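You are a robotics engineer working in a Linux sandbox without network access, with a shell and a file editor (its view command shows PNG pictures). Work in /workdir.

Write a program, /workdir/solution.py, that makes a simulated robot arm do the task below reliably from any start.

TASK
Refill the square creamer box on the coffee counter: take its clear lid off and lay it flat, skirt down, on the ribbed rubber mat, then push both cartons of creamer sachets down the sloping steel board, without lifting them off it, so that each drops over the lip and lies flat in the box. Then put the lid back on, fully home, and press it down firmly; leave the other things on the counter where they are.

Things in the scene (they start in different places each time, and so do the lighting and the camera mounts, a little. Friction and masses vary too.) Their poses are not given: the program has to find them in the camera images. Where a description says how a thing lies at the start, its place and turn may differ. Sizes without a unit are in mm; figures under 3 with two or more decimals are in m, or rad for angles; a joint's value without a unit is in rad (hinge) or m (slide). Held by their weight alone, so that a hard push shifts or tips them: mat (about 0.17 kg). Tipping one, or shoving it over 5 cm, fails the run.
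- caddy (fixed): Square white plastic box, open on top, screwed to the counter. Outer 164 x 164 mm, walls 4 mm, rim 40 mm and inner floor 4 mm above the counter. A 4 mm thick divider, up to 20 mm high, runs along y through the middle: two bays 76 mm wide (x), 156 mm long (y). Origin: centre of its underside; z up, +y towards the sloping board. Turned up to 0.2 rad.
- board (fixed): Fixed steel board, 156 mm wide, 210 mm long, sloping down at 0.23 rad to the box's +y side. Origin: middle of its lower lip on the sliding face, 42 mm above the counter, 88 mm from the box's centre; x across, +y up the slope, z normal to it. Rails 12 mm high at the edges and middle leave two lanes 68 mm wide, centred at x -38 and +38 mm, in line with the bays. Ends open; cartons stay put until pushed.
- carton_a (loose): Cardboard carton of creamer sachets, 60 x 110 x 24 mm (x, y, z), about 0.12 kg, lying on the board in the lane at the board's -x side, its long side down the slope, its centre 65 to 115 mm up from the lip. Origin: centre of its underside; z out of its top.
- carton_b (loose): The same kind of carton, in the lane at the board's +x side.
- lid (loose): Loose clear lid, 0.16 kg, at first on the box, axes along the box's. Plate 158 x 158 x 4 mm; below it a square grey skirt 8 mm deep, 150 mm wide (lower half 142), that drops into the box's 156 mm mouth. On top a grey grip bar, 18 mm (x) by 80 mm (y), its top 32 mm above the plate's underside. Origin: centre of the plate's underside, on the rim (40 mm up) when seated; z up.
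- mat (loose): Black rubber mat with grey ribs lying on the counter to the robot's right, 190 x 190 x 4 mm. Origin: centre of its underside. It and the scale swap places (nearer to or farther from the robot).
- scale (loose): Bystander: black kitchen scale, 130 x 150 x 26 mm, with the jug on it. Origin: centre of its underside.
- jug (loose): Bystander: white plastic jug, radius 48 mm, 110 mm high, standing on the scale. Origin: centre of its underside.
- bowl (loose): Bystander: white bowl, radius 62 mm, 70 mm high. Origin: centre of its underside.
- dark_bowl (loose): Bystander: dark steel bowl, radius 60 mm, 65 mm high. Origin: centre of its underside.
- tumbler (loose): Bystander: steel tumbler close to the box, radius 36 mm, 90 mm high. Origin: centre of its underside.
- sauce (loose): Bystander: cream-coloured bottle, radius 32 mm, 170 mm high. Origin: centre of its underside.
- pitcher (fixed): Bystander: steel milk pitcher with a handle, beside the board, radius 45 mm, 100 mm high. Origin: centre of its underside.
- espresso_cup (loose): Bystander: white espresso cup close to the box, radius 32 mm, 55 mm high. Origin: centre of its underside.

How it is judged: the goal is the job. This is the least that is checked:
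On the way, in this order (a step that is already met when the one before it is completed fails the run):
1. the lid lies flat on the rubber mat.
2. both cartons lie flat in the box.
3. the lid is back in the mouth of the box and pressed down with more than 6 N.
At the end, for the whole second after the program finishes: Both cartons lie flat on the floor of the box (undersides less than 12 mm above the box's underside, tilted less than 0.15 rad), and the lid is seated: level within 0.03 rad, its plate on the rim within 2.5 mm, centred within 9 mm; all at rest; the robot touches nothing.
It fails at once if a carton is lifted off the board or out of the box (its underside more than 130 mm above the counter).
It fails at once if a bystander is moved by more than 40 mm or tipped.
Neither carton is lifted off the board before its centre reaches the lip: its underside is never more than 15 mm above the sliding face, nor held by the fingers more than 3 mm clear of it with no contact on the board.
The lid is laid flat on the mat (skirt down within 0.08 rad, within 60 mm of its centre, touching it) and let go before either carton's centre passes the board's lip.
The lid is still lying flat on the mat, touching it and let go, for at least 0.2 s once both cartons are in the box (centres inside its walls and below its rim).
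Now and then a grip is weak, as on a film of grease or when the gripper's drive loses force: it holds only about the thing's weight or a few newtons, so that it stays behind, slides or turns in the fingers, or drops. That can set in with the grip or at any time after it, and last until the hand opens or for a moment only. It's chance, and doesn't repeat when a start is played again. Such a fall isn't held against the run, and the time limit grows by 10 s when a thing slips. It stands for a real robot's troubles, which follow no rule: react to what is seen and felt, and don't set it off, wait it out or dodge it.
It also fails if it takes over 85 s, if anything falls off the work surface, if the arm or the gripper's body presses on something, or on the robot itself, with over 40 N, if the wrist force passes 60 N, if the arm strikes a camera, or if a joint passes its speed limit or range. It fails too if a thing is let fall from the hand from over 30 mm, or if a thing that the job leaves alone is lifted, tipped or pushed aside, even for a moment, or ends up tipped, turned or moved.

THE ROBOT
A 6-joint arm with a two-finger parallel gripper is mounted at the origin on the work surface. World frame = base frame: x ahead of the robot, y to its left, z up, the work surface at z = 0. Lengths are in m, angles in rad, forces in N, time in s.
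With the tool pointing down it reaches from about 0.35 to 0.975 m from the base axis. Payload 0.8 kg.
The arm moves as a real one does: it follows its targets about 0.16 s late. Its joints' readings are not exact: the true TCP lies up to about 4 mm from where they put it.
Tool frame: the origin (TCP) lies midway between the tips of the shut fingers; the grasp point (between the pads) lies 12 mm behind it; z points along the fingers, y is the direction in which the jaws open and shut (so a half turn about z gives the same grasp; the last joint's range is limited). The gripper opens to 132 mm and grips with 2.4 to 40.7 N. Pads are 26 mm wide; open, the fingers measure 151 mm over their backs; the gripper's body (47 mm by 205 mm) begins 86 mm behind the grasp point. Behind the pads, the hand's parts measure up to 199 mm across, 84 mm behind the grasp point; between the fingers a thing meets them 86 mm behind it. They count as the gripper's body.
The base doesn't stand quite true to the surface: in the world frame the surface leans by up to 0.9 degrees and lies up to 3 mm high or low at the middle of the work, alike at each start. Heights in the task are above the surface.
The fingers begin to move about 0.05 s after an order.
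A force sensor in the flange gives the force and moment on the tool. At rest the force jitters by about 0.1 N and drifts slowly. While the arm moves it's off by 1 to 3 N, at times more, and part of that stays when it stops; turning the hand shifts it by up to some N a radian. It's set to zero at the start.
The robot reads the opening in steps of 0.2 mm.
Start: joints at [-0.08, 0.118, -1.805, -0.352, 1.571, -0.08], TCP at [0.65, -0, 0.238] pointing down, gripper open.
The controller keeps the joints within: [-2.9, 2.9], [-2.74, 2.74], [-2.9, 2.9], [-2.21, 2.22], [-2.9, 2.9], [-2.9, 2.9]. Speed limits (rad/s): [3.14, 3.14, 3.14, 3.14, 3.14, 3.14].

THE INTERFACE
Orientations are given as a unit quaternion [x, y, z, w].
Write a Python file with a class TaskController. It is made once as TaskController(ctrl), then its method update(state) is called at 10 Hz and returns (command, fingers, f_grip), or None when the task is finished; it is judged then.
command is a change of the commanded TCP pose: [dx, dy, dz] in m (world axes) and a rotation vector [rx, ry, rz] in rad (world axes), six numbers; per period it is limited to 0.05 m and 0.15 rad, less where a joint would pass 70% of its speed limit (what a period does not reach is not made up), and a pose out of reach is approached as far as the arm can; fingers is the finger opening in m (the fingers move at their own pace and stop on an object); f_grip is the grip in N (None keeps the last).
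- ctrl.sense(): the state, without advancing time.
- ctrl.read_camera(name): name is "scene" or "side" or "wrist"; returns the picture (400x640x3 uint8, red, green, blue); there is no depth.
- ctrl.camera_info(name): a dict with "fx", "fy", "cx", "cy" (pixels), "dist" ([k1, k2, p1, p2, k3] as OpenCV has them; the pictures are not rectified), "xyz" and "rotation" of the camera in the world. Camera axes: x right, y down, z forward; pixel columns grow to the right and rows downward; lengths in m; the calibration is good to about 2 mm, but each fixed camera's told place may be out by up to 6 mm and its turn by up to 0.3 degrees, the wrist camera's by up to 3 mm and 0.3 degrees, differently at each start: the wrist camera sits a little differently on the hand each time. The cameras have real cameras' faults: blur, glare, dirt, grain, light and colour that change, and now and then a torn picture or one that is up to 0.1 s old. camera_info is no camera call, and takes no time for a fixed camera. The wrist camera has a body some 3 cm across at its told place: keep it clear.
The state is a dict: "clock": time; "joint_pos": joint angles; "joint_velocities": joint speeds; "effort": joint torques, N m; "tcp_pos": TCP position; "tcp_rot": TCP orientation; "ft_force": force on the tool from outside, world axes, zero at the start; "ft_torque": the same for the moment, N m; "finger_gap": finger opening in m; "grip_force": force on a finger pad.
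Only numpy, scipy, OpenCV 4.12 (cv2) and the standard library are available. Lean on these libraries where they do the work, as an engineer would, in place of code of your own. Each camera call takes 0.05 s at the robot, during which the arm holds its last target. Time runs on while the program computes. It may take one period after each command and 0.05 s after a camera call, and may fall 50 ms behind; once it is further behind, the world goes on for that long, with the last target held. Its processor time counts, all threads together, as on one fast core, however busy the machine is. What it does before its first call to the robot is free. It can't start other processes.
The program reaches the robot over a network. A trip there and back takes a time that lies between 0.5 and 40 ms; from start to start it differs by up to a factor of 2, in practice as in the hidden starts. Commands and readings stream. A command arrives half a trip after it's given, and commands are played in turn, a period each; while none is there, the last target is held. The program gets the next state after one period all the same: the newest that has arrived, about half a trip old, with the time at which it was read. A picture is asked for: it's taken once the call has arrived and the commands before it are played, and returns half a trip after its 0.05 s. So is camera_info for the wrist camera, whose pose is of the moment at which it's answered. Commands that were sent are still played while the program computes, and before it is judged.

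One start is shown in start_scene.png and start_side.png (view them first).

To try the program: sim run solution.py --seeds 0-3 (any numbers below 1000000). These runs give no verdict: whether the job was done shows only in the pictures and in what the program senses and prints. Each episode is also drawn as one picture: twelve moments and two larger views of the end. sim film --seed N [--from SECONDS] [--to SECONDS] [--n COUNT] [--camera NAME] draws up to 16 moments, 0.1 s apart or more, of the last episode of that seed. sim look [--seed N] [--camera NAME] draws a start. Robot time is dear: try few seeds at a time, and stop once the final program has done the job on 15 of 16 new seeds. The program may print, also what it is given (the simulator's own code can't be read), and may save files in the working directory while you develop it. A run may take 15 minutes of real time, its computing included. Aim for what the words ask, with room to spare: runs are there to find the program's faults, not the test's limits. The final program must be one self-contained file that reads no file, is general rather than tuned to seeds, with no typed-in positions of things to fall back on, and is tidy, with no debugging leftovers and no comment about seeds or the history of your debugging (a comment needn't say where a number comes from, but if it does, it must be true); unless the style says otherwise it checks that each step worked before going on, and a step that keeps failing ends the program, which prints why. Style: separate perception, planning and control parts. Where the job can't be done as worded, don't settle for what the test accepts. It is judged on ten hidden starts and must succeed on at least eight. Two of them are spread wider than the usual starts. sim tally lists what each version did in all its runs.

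View /workdir/start_scene.png

View /workdir/start_side.png

```bash
cd /workdir; ls -la; sim --help; sim run --help; sim look --help; sim film --help; nproc; python3 -V
```

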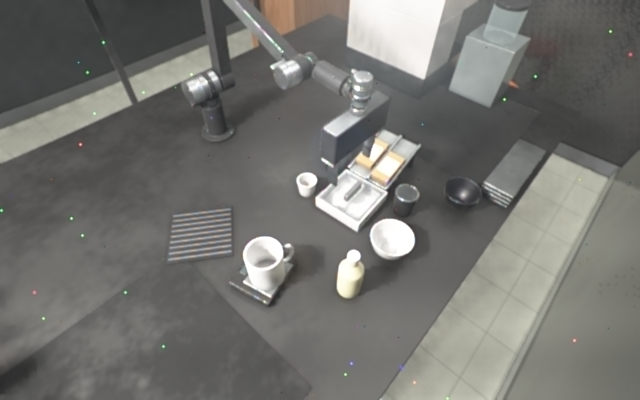

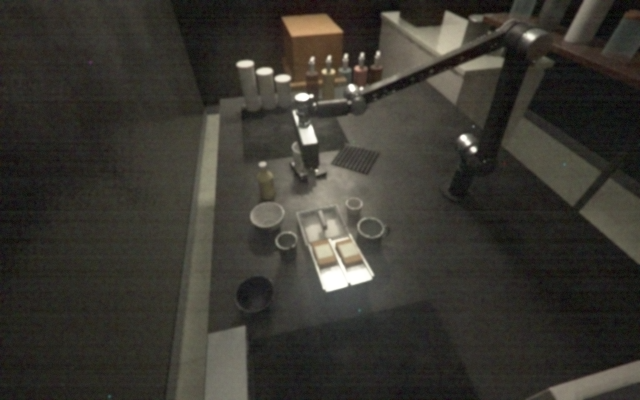

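```text
total 604
drwxr-xr-x  3 agent agent   4096 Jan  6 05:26 .
drwxr-xr-x 23 root  root    4096 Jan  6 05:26 ..
drwxr-xr-x  2 agent agent   4096 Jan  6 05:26 pics
-rw-r--r--  1 agent agent 266416 Jan  1  1970 start_scene.png
-rw-r--r--  1 agent agent 335001 Jan  1  1970 start_side.png
usage: sim [-h] {run,look,film,tally} ...

positional arguments:
  {run,look,film,tally}

options:
  -h, --help            show this help message and exit
usage: sim run [-h] [--seeds SEEDS] [--film] program

positional arguments:
  program

options:
  -h, --help     show this help message and exit
  --seeds SEEDS
  --film
usage: sim look [-h] [--seed SEED] [--camera CAMERA]

options:
  -h, --help       show this help message and exit
  --seed SEED
  --camera CAMERA
usage: sim film [-h] [--seed SEED] [--from START] [--to STOP] [--n N]
                [--camera CAMERA]

options:
  -h, --help       show this help message and exit
  --seed SEED
  --from START
  --to STOP
  --n N
  --camera CAMERA
4
Python 3.13.15
```

```bash
cd /workdir; sim look --seed 0 --camera wrist; sim look --seed 1; ls -la pics; sim tally
```

```text
picture: /workdir/pics/look_1.png
picture: /workdir/pics/look_2.png
total 592
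drwxr-xr-x 2 agent agent   4096 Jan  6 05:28 .
drwxr-xr-x 3 agent agent   4096 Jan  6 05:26 ..
-rw-r--r-- 1 agent agent 316039 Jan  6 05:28 look_1.png
-rw-r--r-- 1 agent agent 275476 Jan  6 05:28 look_2.png
no runs yet
```

View /workdir/pics/look_1.png

View /workdir/pics/look_2.png

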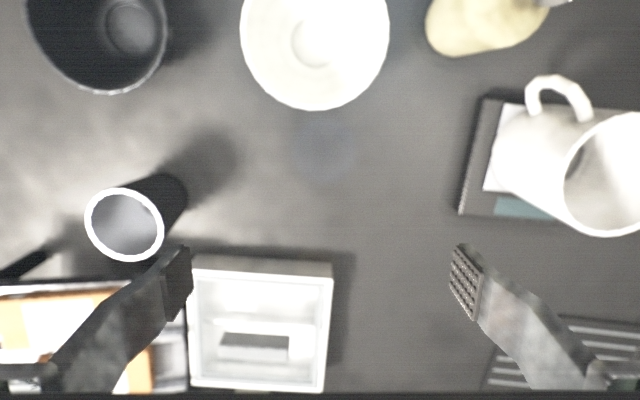

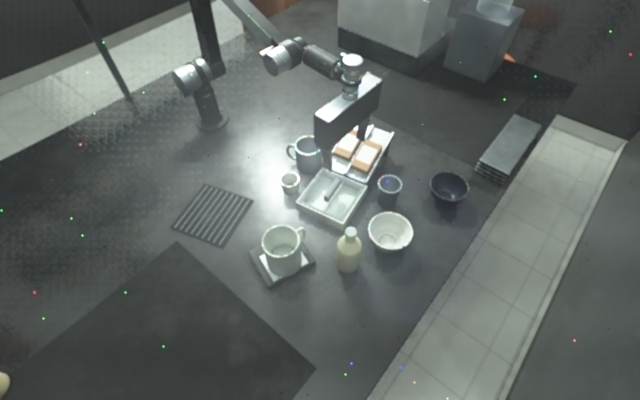

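```bash
mkdir -p /workdir/dev/data; cd /workdir; cat > dev/probe.py <<'E'
import numpy as np, cv2, pickle, time, os
from scipy.spatial.transform import Rotation as R
class TaskController:
    def __init__(s, ctrl):
        s.c=ctrl; s.g=s.run(); s.rec=[]
        s.st=ctrl.sense(); s.p=np.array(s.st['tcp_pos']); s.r=R.from_quat(s.st['tcp_rot'])
    def update(s, st):
        s.st=st
        return next(s.g,None)
    def snap(s,n):
        im=s.c.read_camera(n); info=s.c.camera_info(n); s.rec.append((n,im,info,s.c.sense()))
    def go(s,p,r,n):
        p0=s.p.copy(); rv=(r*s.r.inv()).as_rotvec(); r0=s.r
        for i in range(1,n+1):
            u=i/n; u=u*u*(3-2*u)
            pn=p0+(np.array(p)-p0)*u; rn=R.from_rotvec(rv*u)*r0
            c=np.r_[pn-s.p,(rn*s.r.inv()).as_rotvec()]; s.p=pn; s.r=rn
            yield c,0.132,None
        for i in range(5): yield np.zeros(6),0.132,None
        print(s.st['clock'],s.p,s.st['tcp_pos'],s.st['joint_pos'],s.st['ft_force'])
    def run(s):
        print(s.st)
        for n in ['scene','side','wrist']:
            s.snap(n); print(n,s.rec[-1][2])
        r0=s.r
        yield from s.go([0.5,-0.25,0.33],r0,15)
        for n in ['scene','side','wrist']: s.snap(n)
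        yield from s.go([0.5,0.1,0.33],r0,15)
        s.snap('wrist')
        yield from s.go([0.5,0.1,0.22],r0,10)
        s.snap('wrist')
        k=len([f for f in os.listdir('/workdir/dev/data') if f.startswith('probe')])
        pickle.dump(s.rec,open(f'/workdir/dev/data/probe{k}.pkl','wb'))
E
time sim run dev/probe.py --seeds 0; ls dev/data
```

```text
seed 0: ran (7.41 s)
  peaks (forces smoothed over 0.04 s; joint_speed as a share of its limit): {'wrist_N': 1.87, 'joint_speed': 0.21}
  printed:
    {'clock': 0.0, 'joint_pos': array([-0.08285098,  0.11820711, -1.8173981 , -0.33781104,  1.56714955,
           -0.08022005]), 'joint_velocities': array([-0.00086425, -0.01191379,  0.03777666, -0.03885376,  0.00948705,
           -0.00104934]), 'effort': array([ 7.36474551e-02, -1.81976864e+01,  1.05778756e+01, -1.70589822e+00,
           -1.37358315e-03,  2.27066050e-03]), 'tcp_pos': array([ 0.64162911, -0.00213978,  0.22850847]), 'tcp_rot': array([ 9.99906396e-01, -1.29072945e-03, -1.36021404e-02,  7.17777712e-04]), 'ft_force': array([0., 0., 0.]), 'ft_torque': array([-4.60792403e-05, -6.48349632e-04,  3.92193435e-04]), 'grip_force': 0.0, 'finger_gap': 0.132308}
    scene {'fx': 355.1333333333333, 'fy': 355.1333333333333, 'cx': 319.5, 'cy': 199.5, 'dist': array([-0.05,  0.06,  0.  ,  0.  ,  0.  ]), 'xyz': array([ 1.04949264, -0.56851836,  0.90939286]), 'rotation': array([ 0.877905  ,  0.34158565, -0.12076824, -0.31307682])}
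    side {'fx': 293.11111111111114, 'fy': 293.11111111111114, 'cx': 323.3666666666667, 'cy': 195.92222222222222, 'dist': array([0., 0., 0., 0., 0.]), 'xyz': array([0.75552779, 0.75130777, 0.88139857]), 'rotation': array([ 0.09291021,  0.91795531, -0.38392995, -0.03638038])}
    wrist {'fx': 359.06666666666666, 'fy': 358.73333333333335, 'cx': 320.3333333333333, 'cy': 201.28333333333333, 'dist': array([-0.05332,  0.06138, -0.0001 ,  0.00027, -0.02009]), 'xyz': array([ 0.72848003, -0.00315654,  0.39361928]), 'rotation': array([-0.69670159,  0.69954878,  0.11224506, -0.11242532])}
    2.2083 [ 0.5  -0.25  0.33] [ 0.50802041 -0.24790914  0.33978134] [-0.54643059 -0.14092345 -1.83548112 -0.12332024  1.57238874 -0.54527542] [-1.11125197  0.62924402 -1.11599139]
    4.4333 [0.5  0.1  0.33] [0.5077963  0.10299595 0.33976046] [ 0.10098971 -0.2569097  -1.93032527 -0.102019    1.56848844  0.09772525] [-1.00958262  0.44450883 -1.0391134 ]
    6.0167 [0.5  0.1  0.22] [0.50861727 0.10199916 0.23039825] [ 0.09791814 -0.19059084 -2.12110928 -0.3605031   1.57069805  0.09813497] [-0.41431935  0.37119748 -0.38971175]
seed 0 drawn, picture: /workdir/pics/film_1_0.png
1 run
probe0.pkl

real	0m8.013s
user	0m0.020s
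sys	0m0.009s
```

```bash
cd /workdir; cat > dev/show.py <<'E'
import pickle,sys,cv2,numpy as np
rec=pickle.load(open(sys.argv[1],'rb'))
idx=[int(i) for i in sys.argv[2].split(',')]
ims=[rec[i][1][...,::-1] for i in idx]
if len(ims)%2: ims.append(ims[0]*0)
cv2.imwrite('pics/t.png',np.vstack([np.hstack(ims[i:i+2]) for i in range(0,len(ims),2)]))
from scipy.spatial.transform import Rotation as R
for n,im,info,st in rec:
    if n=='wrist':
        r=R.from_quat(st['tcp_rot'])
        print(st['clock'],st['tcp_pos'],r.as_euler('xyz'),r.inv().apply(info['xyz']-st['tcp_pos']),(r.inv()*R.from_quat(info['rotation'])).as_matrix().round(3).tolist())
E
python3 dev/show.py dev/data/probe0.pkl 3,4,5,6,7,2; python3 -c "import matplotlib"
```

View /workdir/pics/t.png

View /workdir/pics/film_1_0.png

```text
0.2083 [ 0.64161793 -0.00209237  0.22864035] [ 3.14037211e+00  2.70029591e-02 -2.66786699e-03] [ 0.08237859  0.00103659 -0.16726297] [[-0.001, -0.958, -0.288], [1.0, -0.001, -0.001], [0.0, -0.288, 0.958]]
2.4333 [ 0.50806309 -0.24812684  0.34010135] [-3.14090898e+00 -5.08002744e-04 -1.05772565e-03] [ 0.08238097  0.00103303 -0.16725854] [[-0.001, -0.958, -0.288], [1.0, -0.001, -0.001], [0.0, -0.288, 0.958]]
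4.5167 [0.50801476 0.10264421 0.33977018] [3.13938863e+00 3.40986687e-04 2.29834844e-03] [ 0.08237923  0.00103474 -0.16726126] [[-0.001, -0.958, -0.288], [1.0, -0.001, -0.001], [0.0, -0.288, 0.958]]
6.1 [0.50853809 0.10202147 0.23025088] [-3.14154858e+00 -5.27208861e-04 -1.91941770e-04] [ 0.08237749  0.00103487 -0.16725689] [[-0.001, -0.958, -0.288], [1.0, -0.001, -0.001], [0.0, -0.288, 0.958]]
Traceback (most recent call last):
  File "<string>", line 1, in <module>
    import matplotlib
ModuleNotFoundError: No module named 'matplotlib'
```

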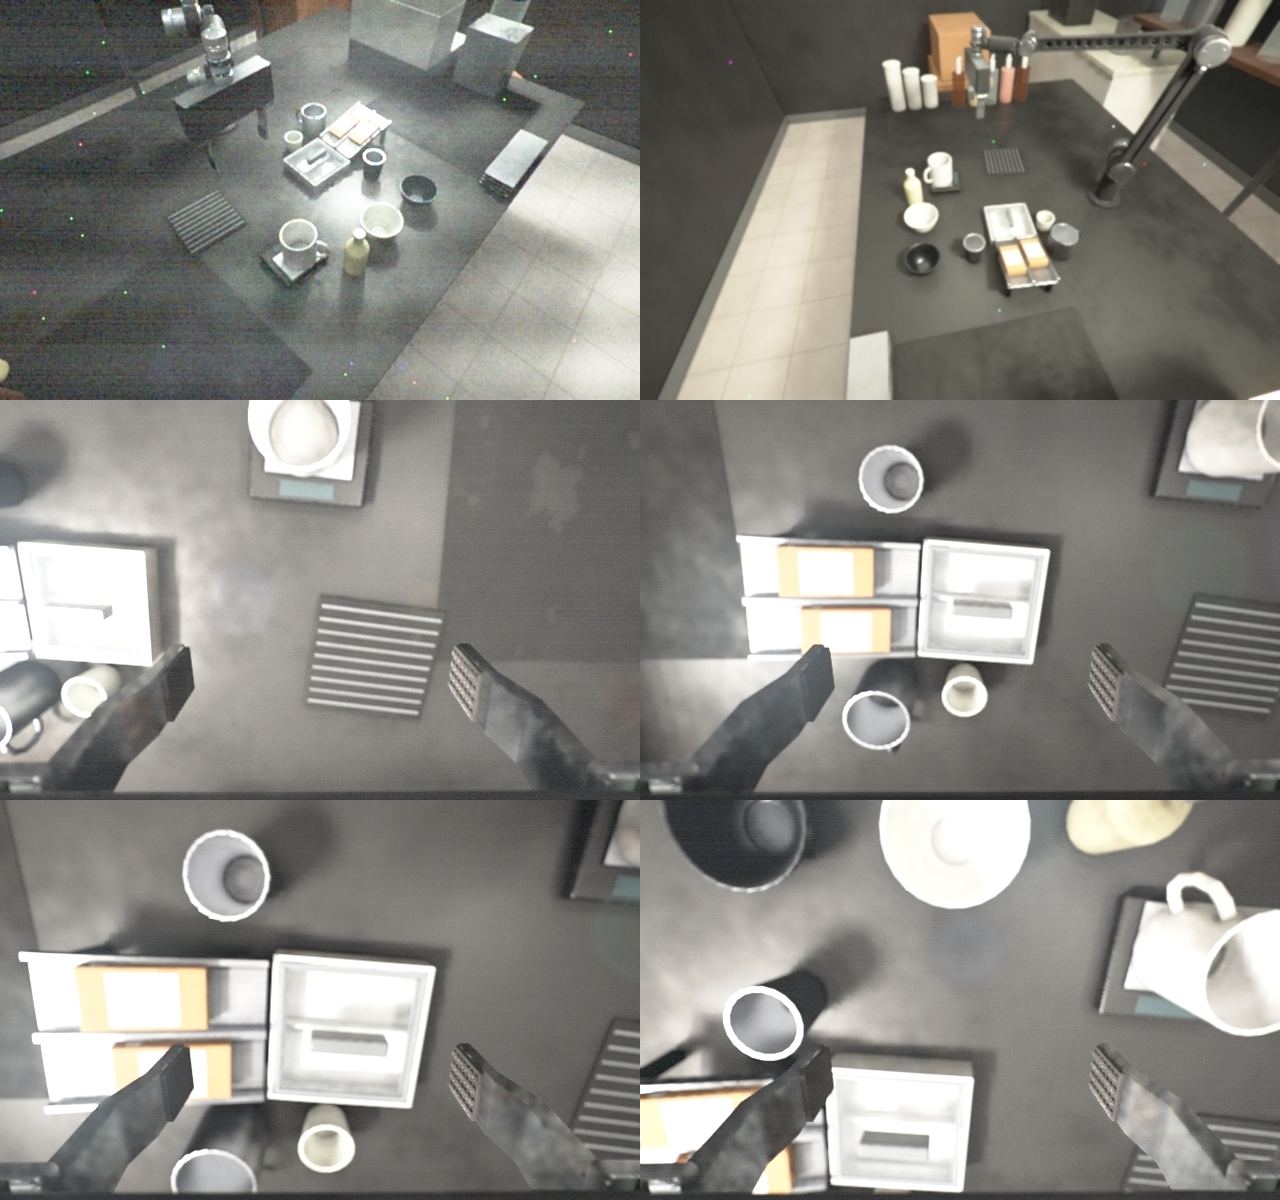

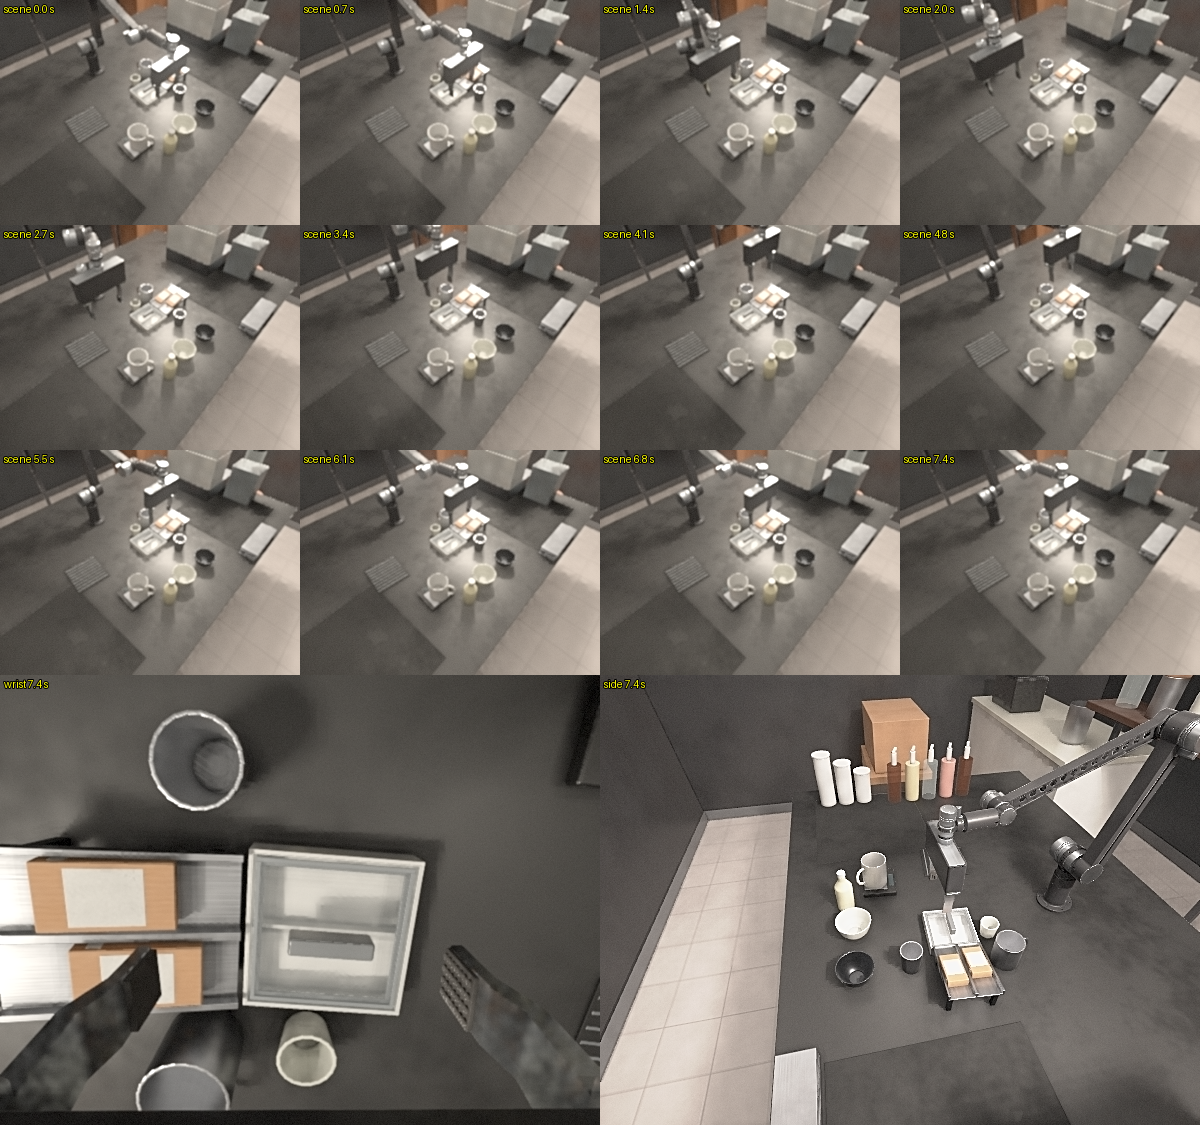

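```bash
cd /workdir; python3 - <<'E'
s=open('dev/probe.py').read()
a=s.index("        print(s.st)"); b=s.index("        k=len(")
s=s[:a]+'''        s.p=np.array([0.65,0,0.238]); s.r=R.from_quat([1,0,0,0])
        r0=s.r
        yield from s.go([0.62,-0.27,0.38],r0,12)
        for n in ['scene','side','wrist']: s.snap(n)
        yield from s.go([0.62,0.08,0.38],r0,12)
        s.snap('wrist')
'''+s[b:]
open('dev/probe.py','w').write(s)
E
sim run dev/probe.py --seeds 1-8 | grep -v drawn | cut -c1-170 | head -20; python3 - <<'E'
import pickle,cv2,numpy as np
for nm,ks in (('a',range(1,5)),('b',range(5,9))):
    rows=[]
    for k in ks:
        r=pickle.load(open(f'/workdir/dev/data/probe{k}.pkl','rb'))
        rows.append(np.hstack([r[3][1],r[2][1]])[...,::-1])
    cv2.imwrite(f'/workdir/pics/{nm}.png',np.vstack(rows))
E
```

View /workdir/pics/a.png

View /workdir/pics/b.png

```text
seed 1: ran (4.98 s)
  peaks (forces smoothed over 0.04 s; joint_speed as a share of its limit): {'wrist_N': 2.32, 'joint_speed': 0.22}
  printed:
    1.6917 [ 0.62 -0.27  0.38] [ 0.6186208  -0.27198055  0.38013604] [-0.48972501  0.11339536 -1.49695064 -0.03862364  1.56719246 -0.4875654 ] [-0.35633307  0.330629   -0
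    3.5917 [0.62 0.08 0.38] [0.61918013 0.08136176 0.37968926] [ 0.04653245 -0.00731177 -1.62423656 -0.04448285  1.57365841  0.04494673] [ 0.05828752  0.83391567 -0.91019
seed 2: ran (4.98 s)
  peaks (forces smoothed over 0.04 s; joint_speed as a share of its limit): {'wrist_N': 2.32, 'joint_speed': 0.22}
  printed:
    1.6917 [ 0.62 -0.27  0.38] [ 0.61862172 -0.27198223  0.38014431] [-0.48972347  0.1133887  -1.49694664 -0.03863153  1.56718345 -0.48756637] [-0.68513176 -0.33513398 -0
    3.5917 [0.62 0.08 0.38] [0.619177   0.08136441 0.37969108] [ 0.04653844 -0.00731736 -1.62423756 -0.04447651  1.5736544   0.04495491] [ 0.05604005 -0.58711059 -0.10037
seed 3: ran (4.99 s)
  peaks (forces smoothed over 0.04 s; joint_speed as a share of its limit): {'wrist_N': 2.32, 'joint_speed': 0.22}
  printed:
    1.6917 [ 0.62 -0.27  0.38] [ 0.61862316 -0.27197624  0.38013627] [-0.48971761  0.11339526 -1.49695096 -0.03862592  1.56719219 -0.48757152] [-0.76365095  0.40374438 -0
    3.6 [0.62 0.08 0.38] [0.61917684 0.08136017 0.37968922] [ 0.04653093 -0.00731872 -1.62424281 -0.04448004  1.57365634  0.04494919] [-0.87456513  0.00946634 -0.85351783
seed 4: ran (5.01 s)
  peaks (forces smoothed over 0.04 s; joint_speed as a share of its limit): {'wrist_N': 2.32, 'joint_speed': 0.22}
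  printed:
    1.6917 [ 0.62 -0.27  0.38] [ 0.61862124 -0.27197797  0.3801371 ] [-0.4897189   0.11339332 -1.49695111 -0.03862345  1.56718542 -0.4875681 ] [-0.30216829 -0.12730185 -0
    3.6167 [0.62 0.08 0.38] [0.61917855 0.08135614 0.37968969] [ 0.04652537 -0.00731706 -1.62424092 -0.04448202  1.57365353  0.04494615] [ 0.3965416   0.54520423 -0.64769
```

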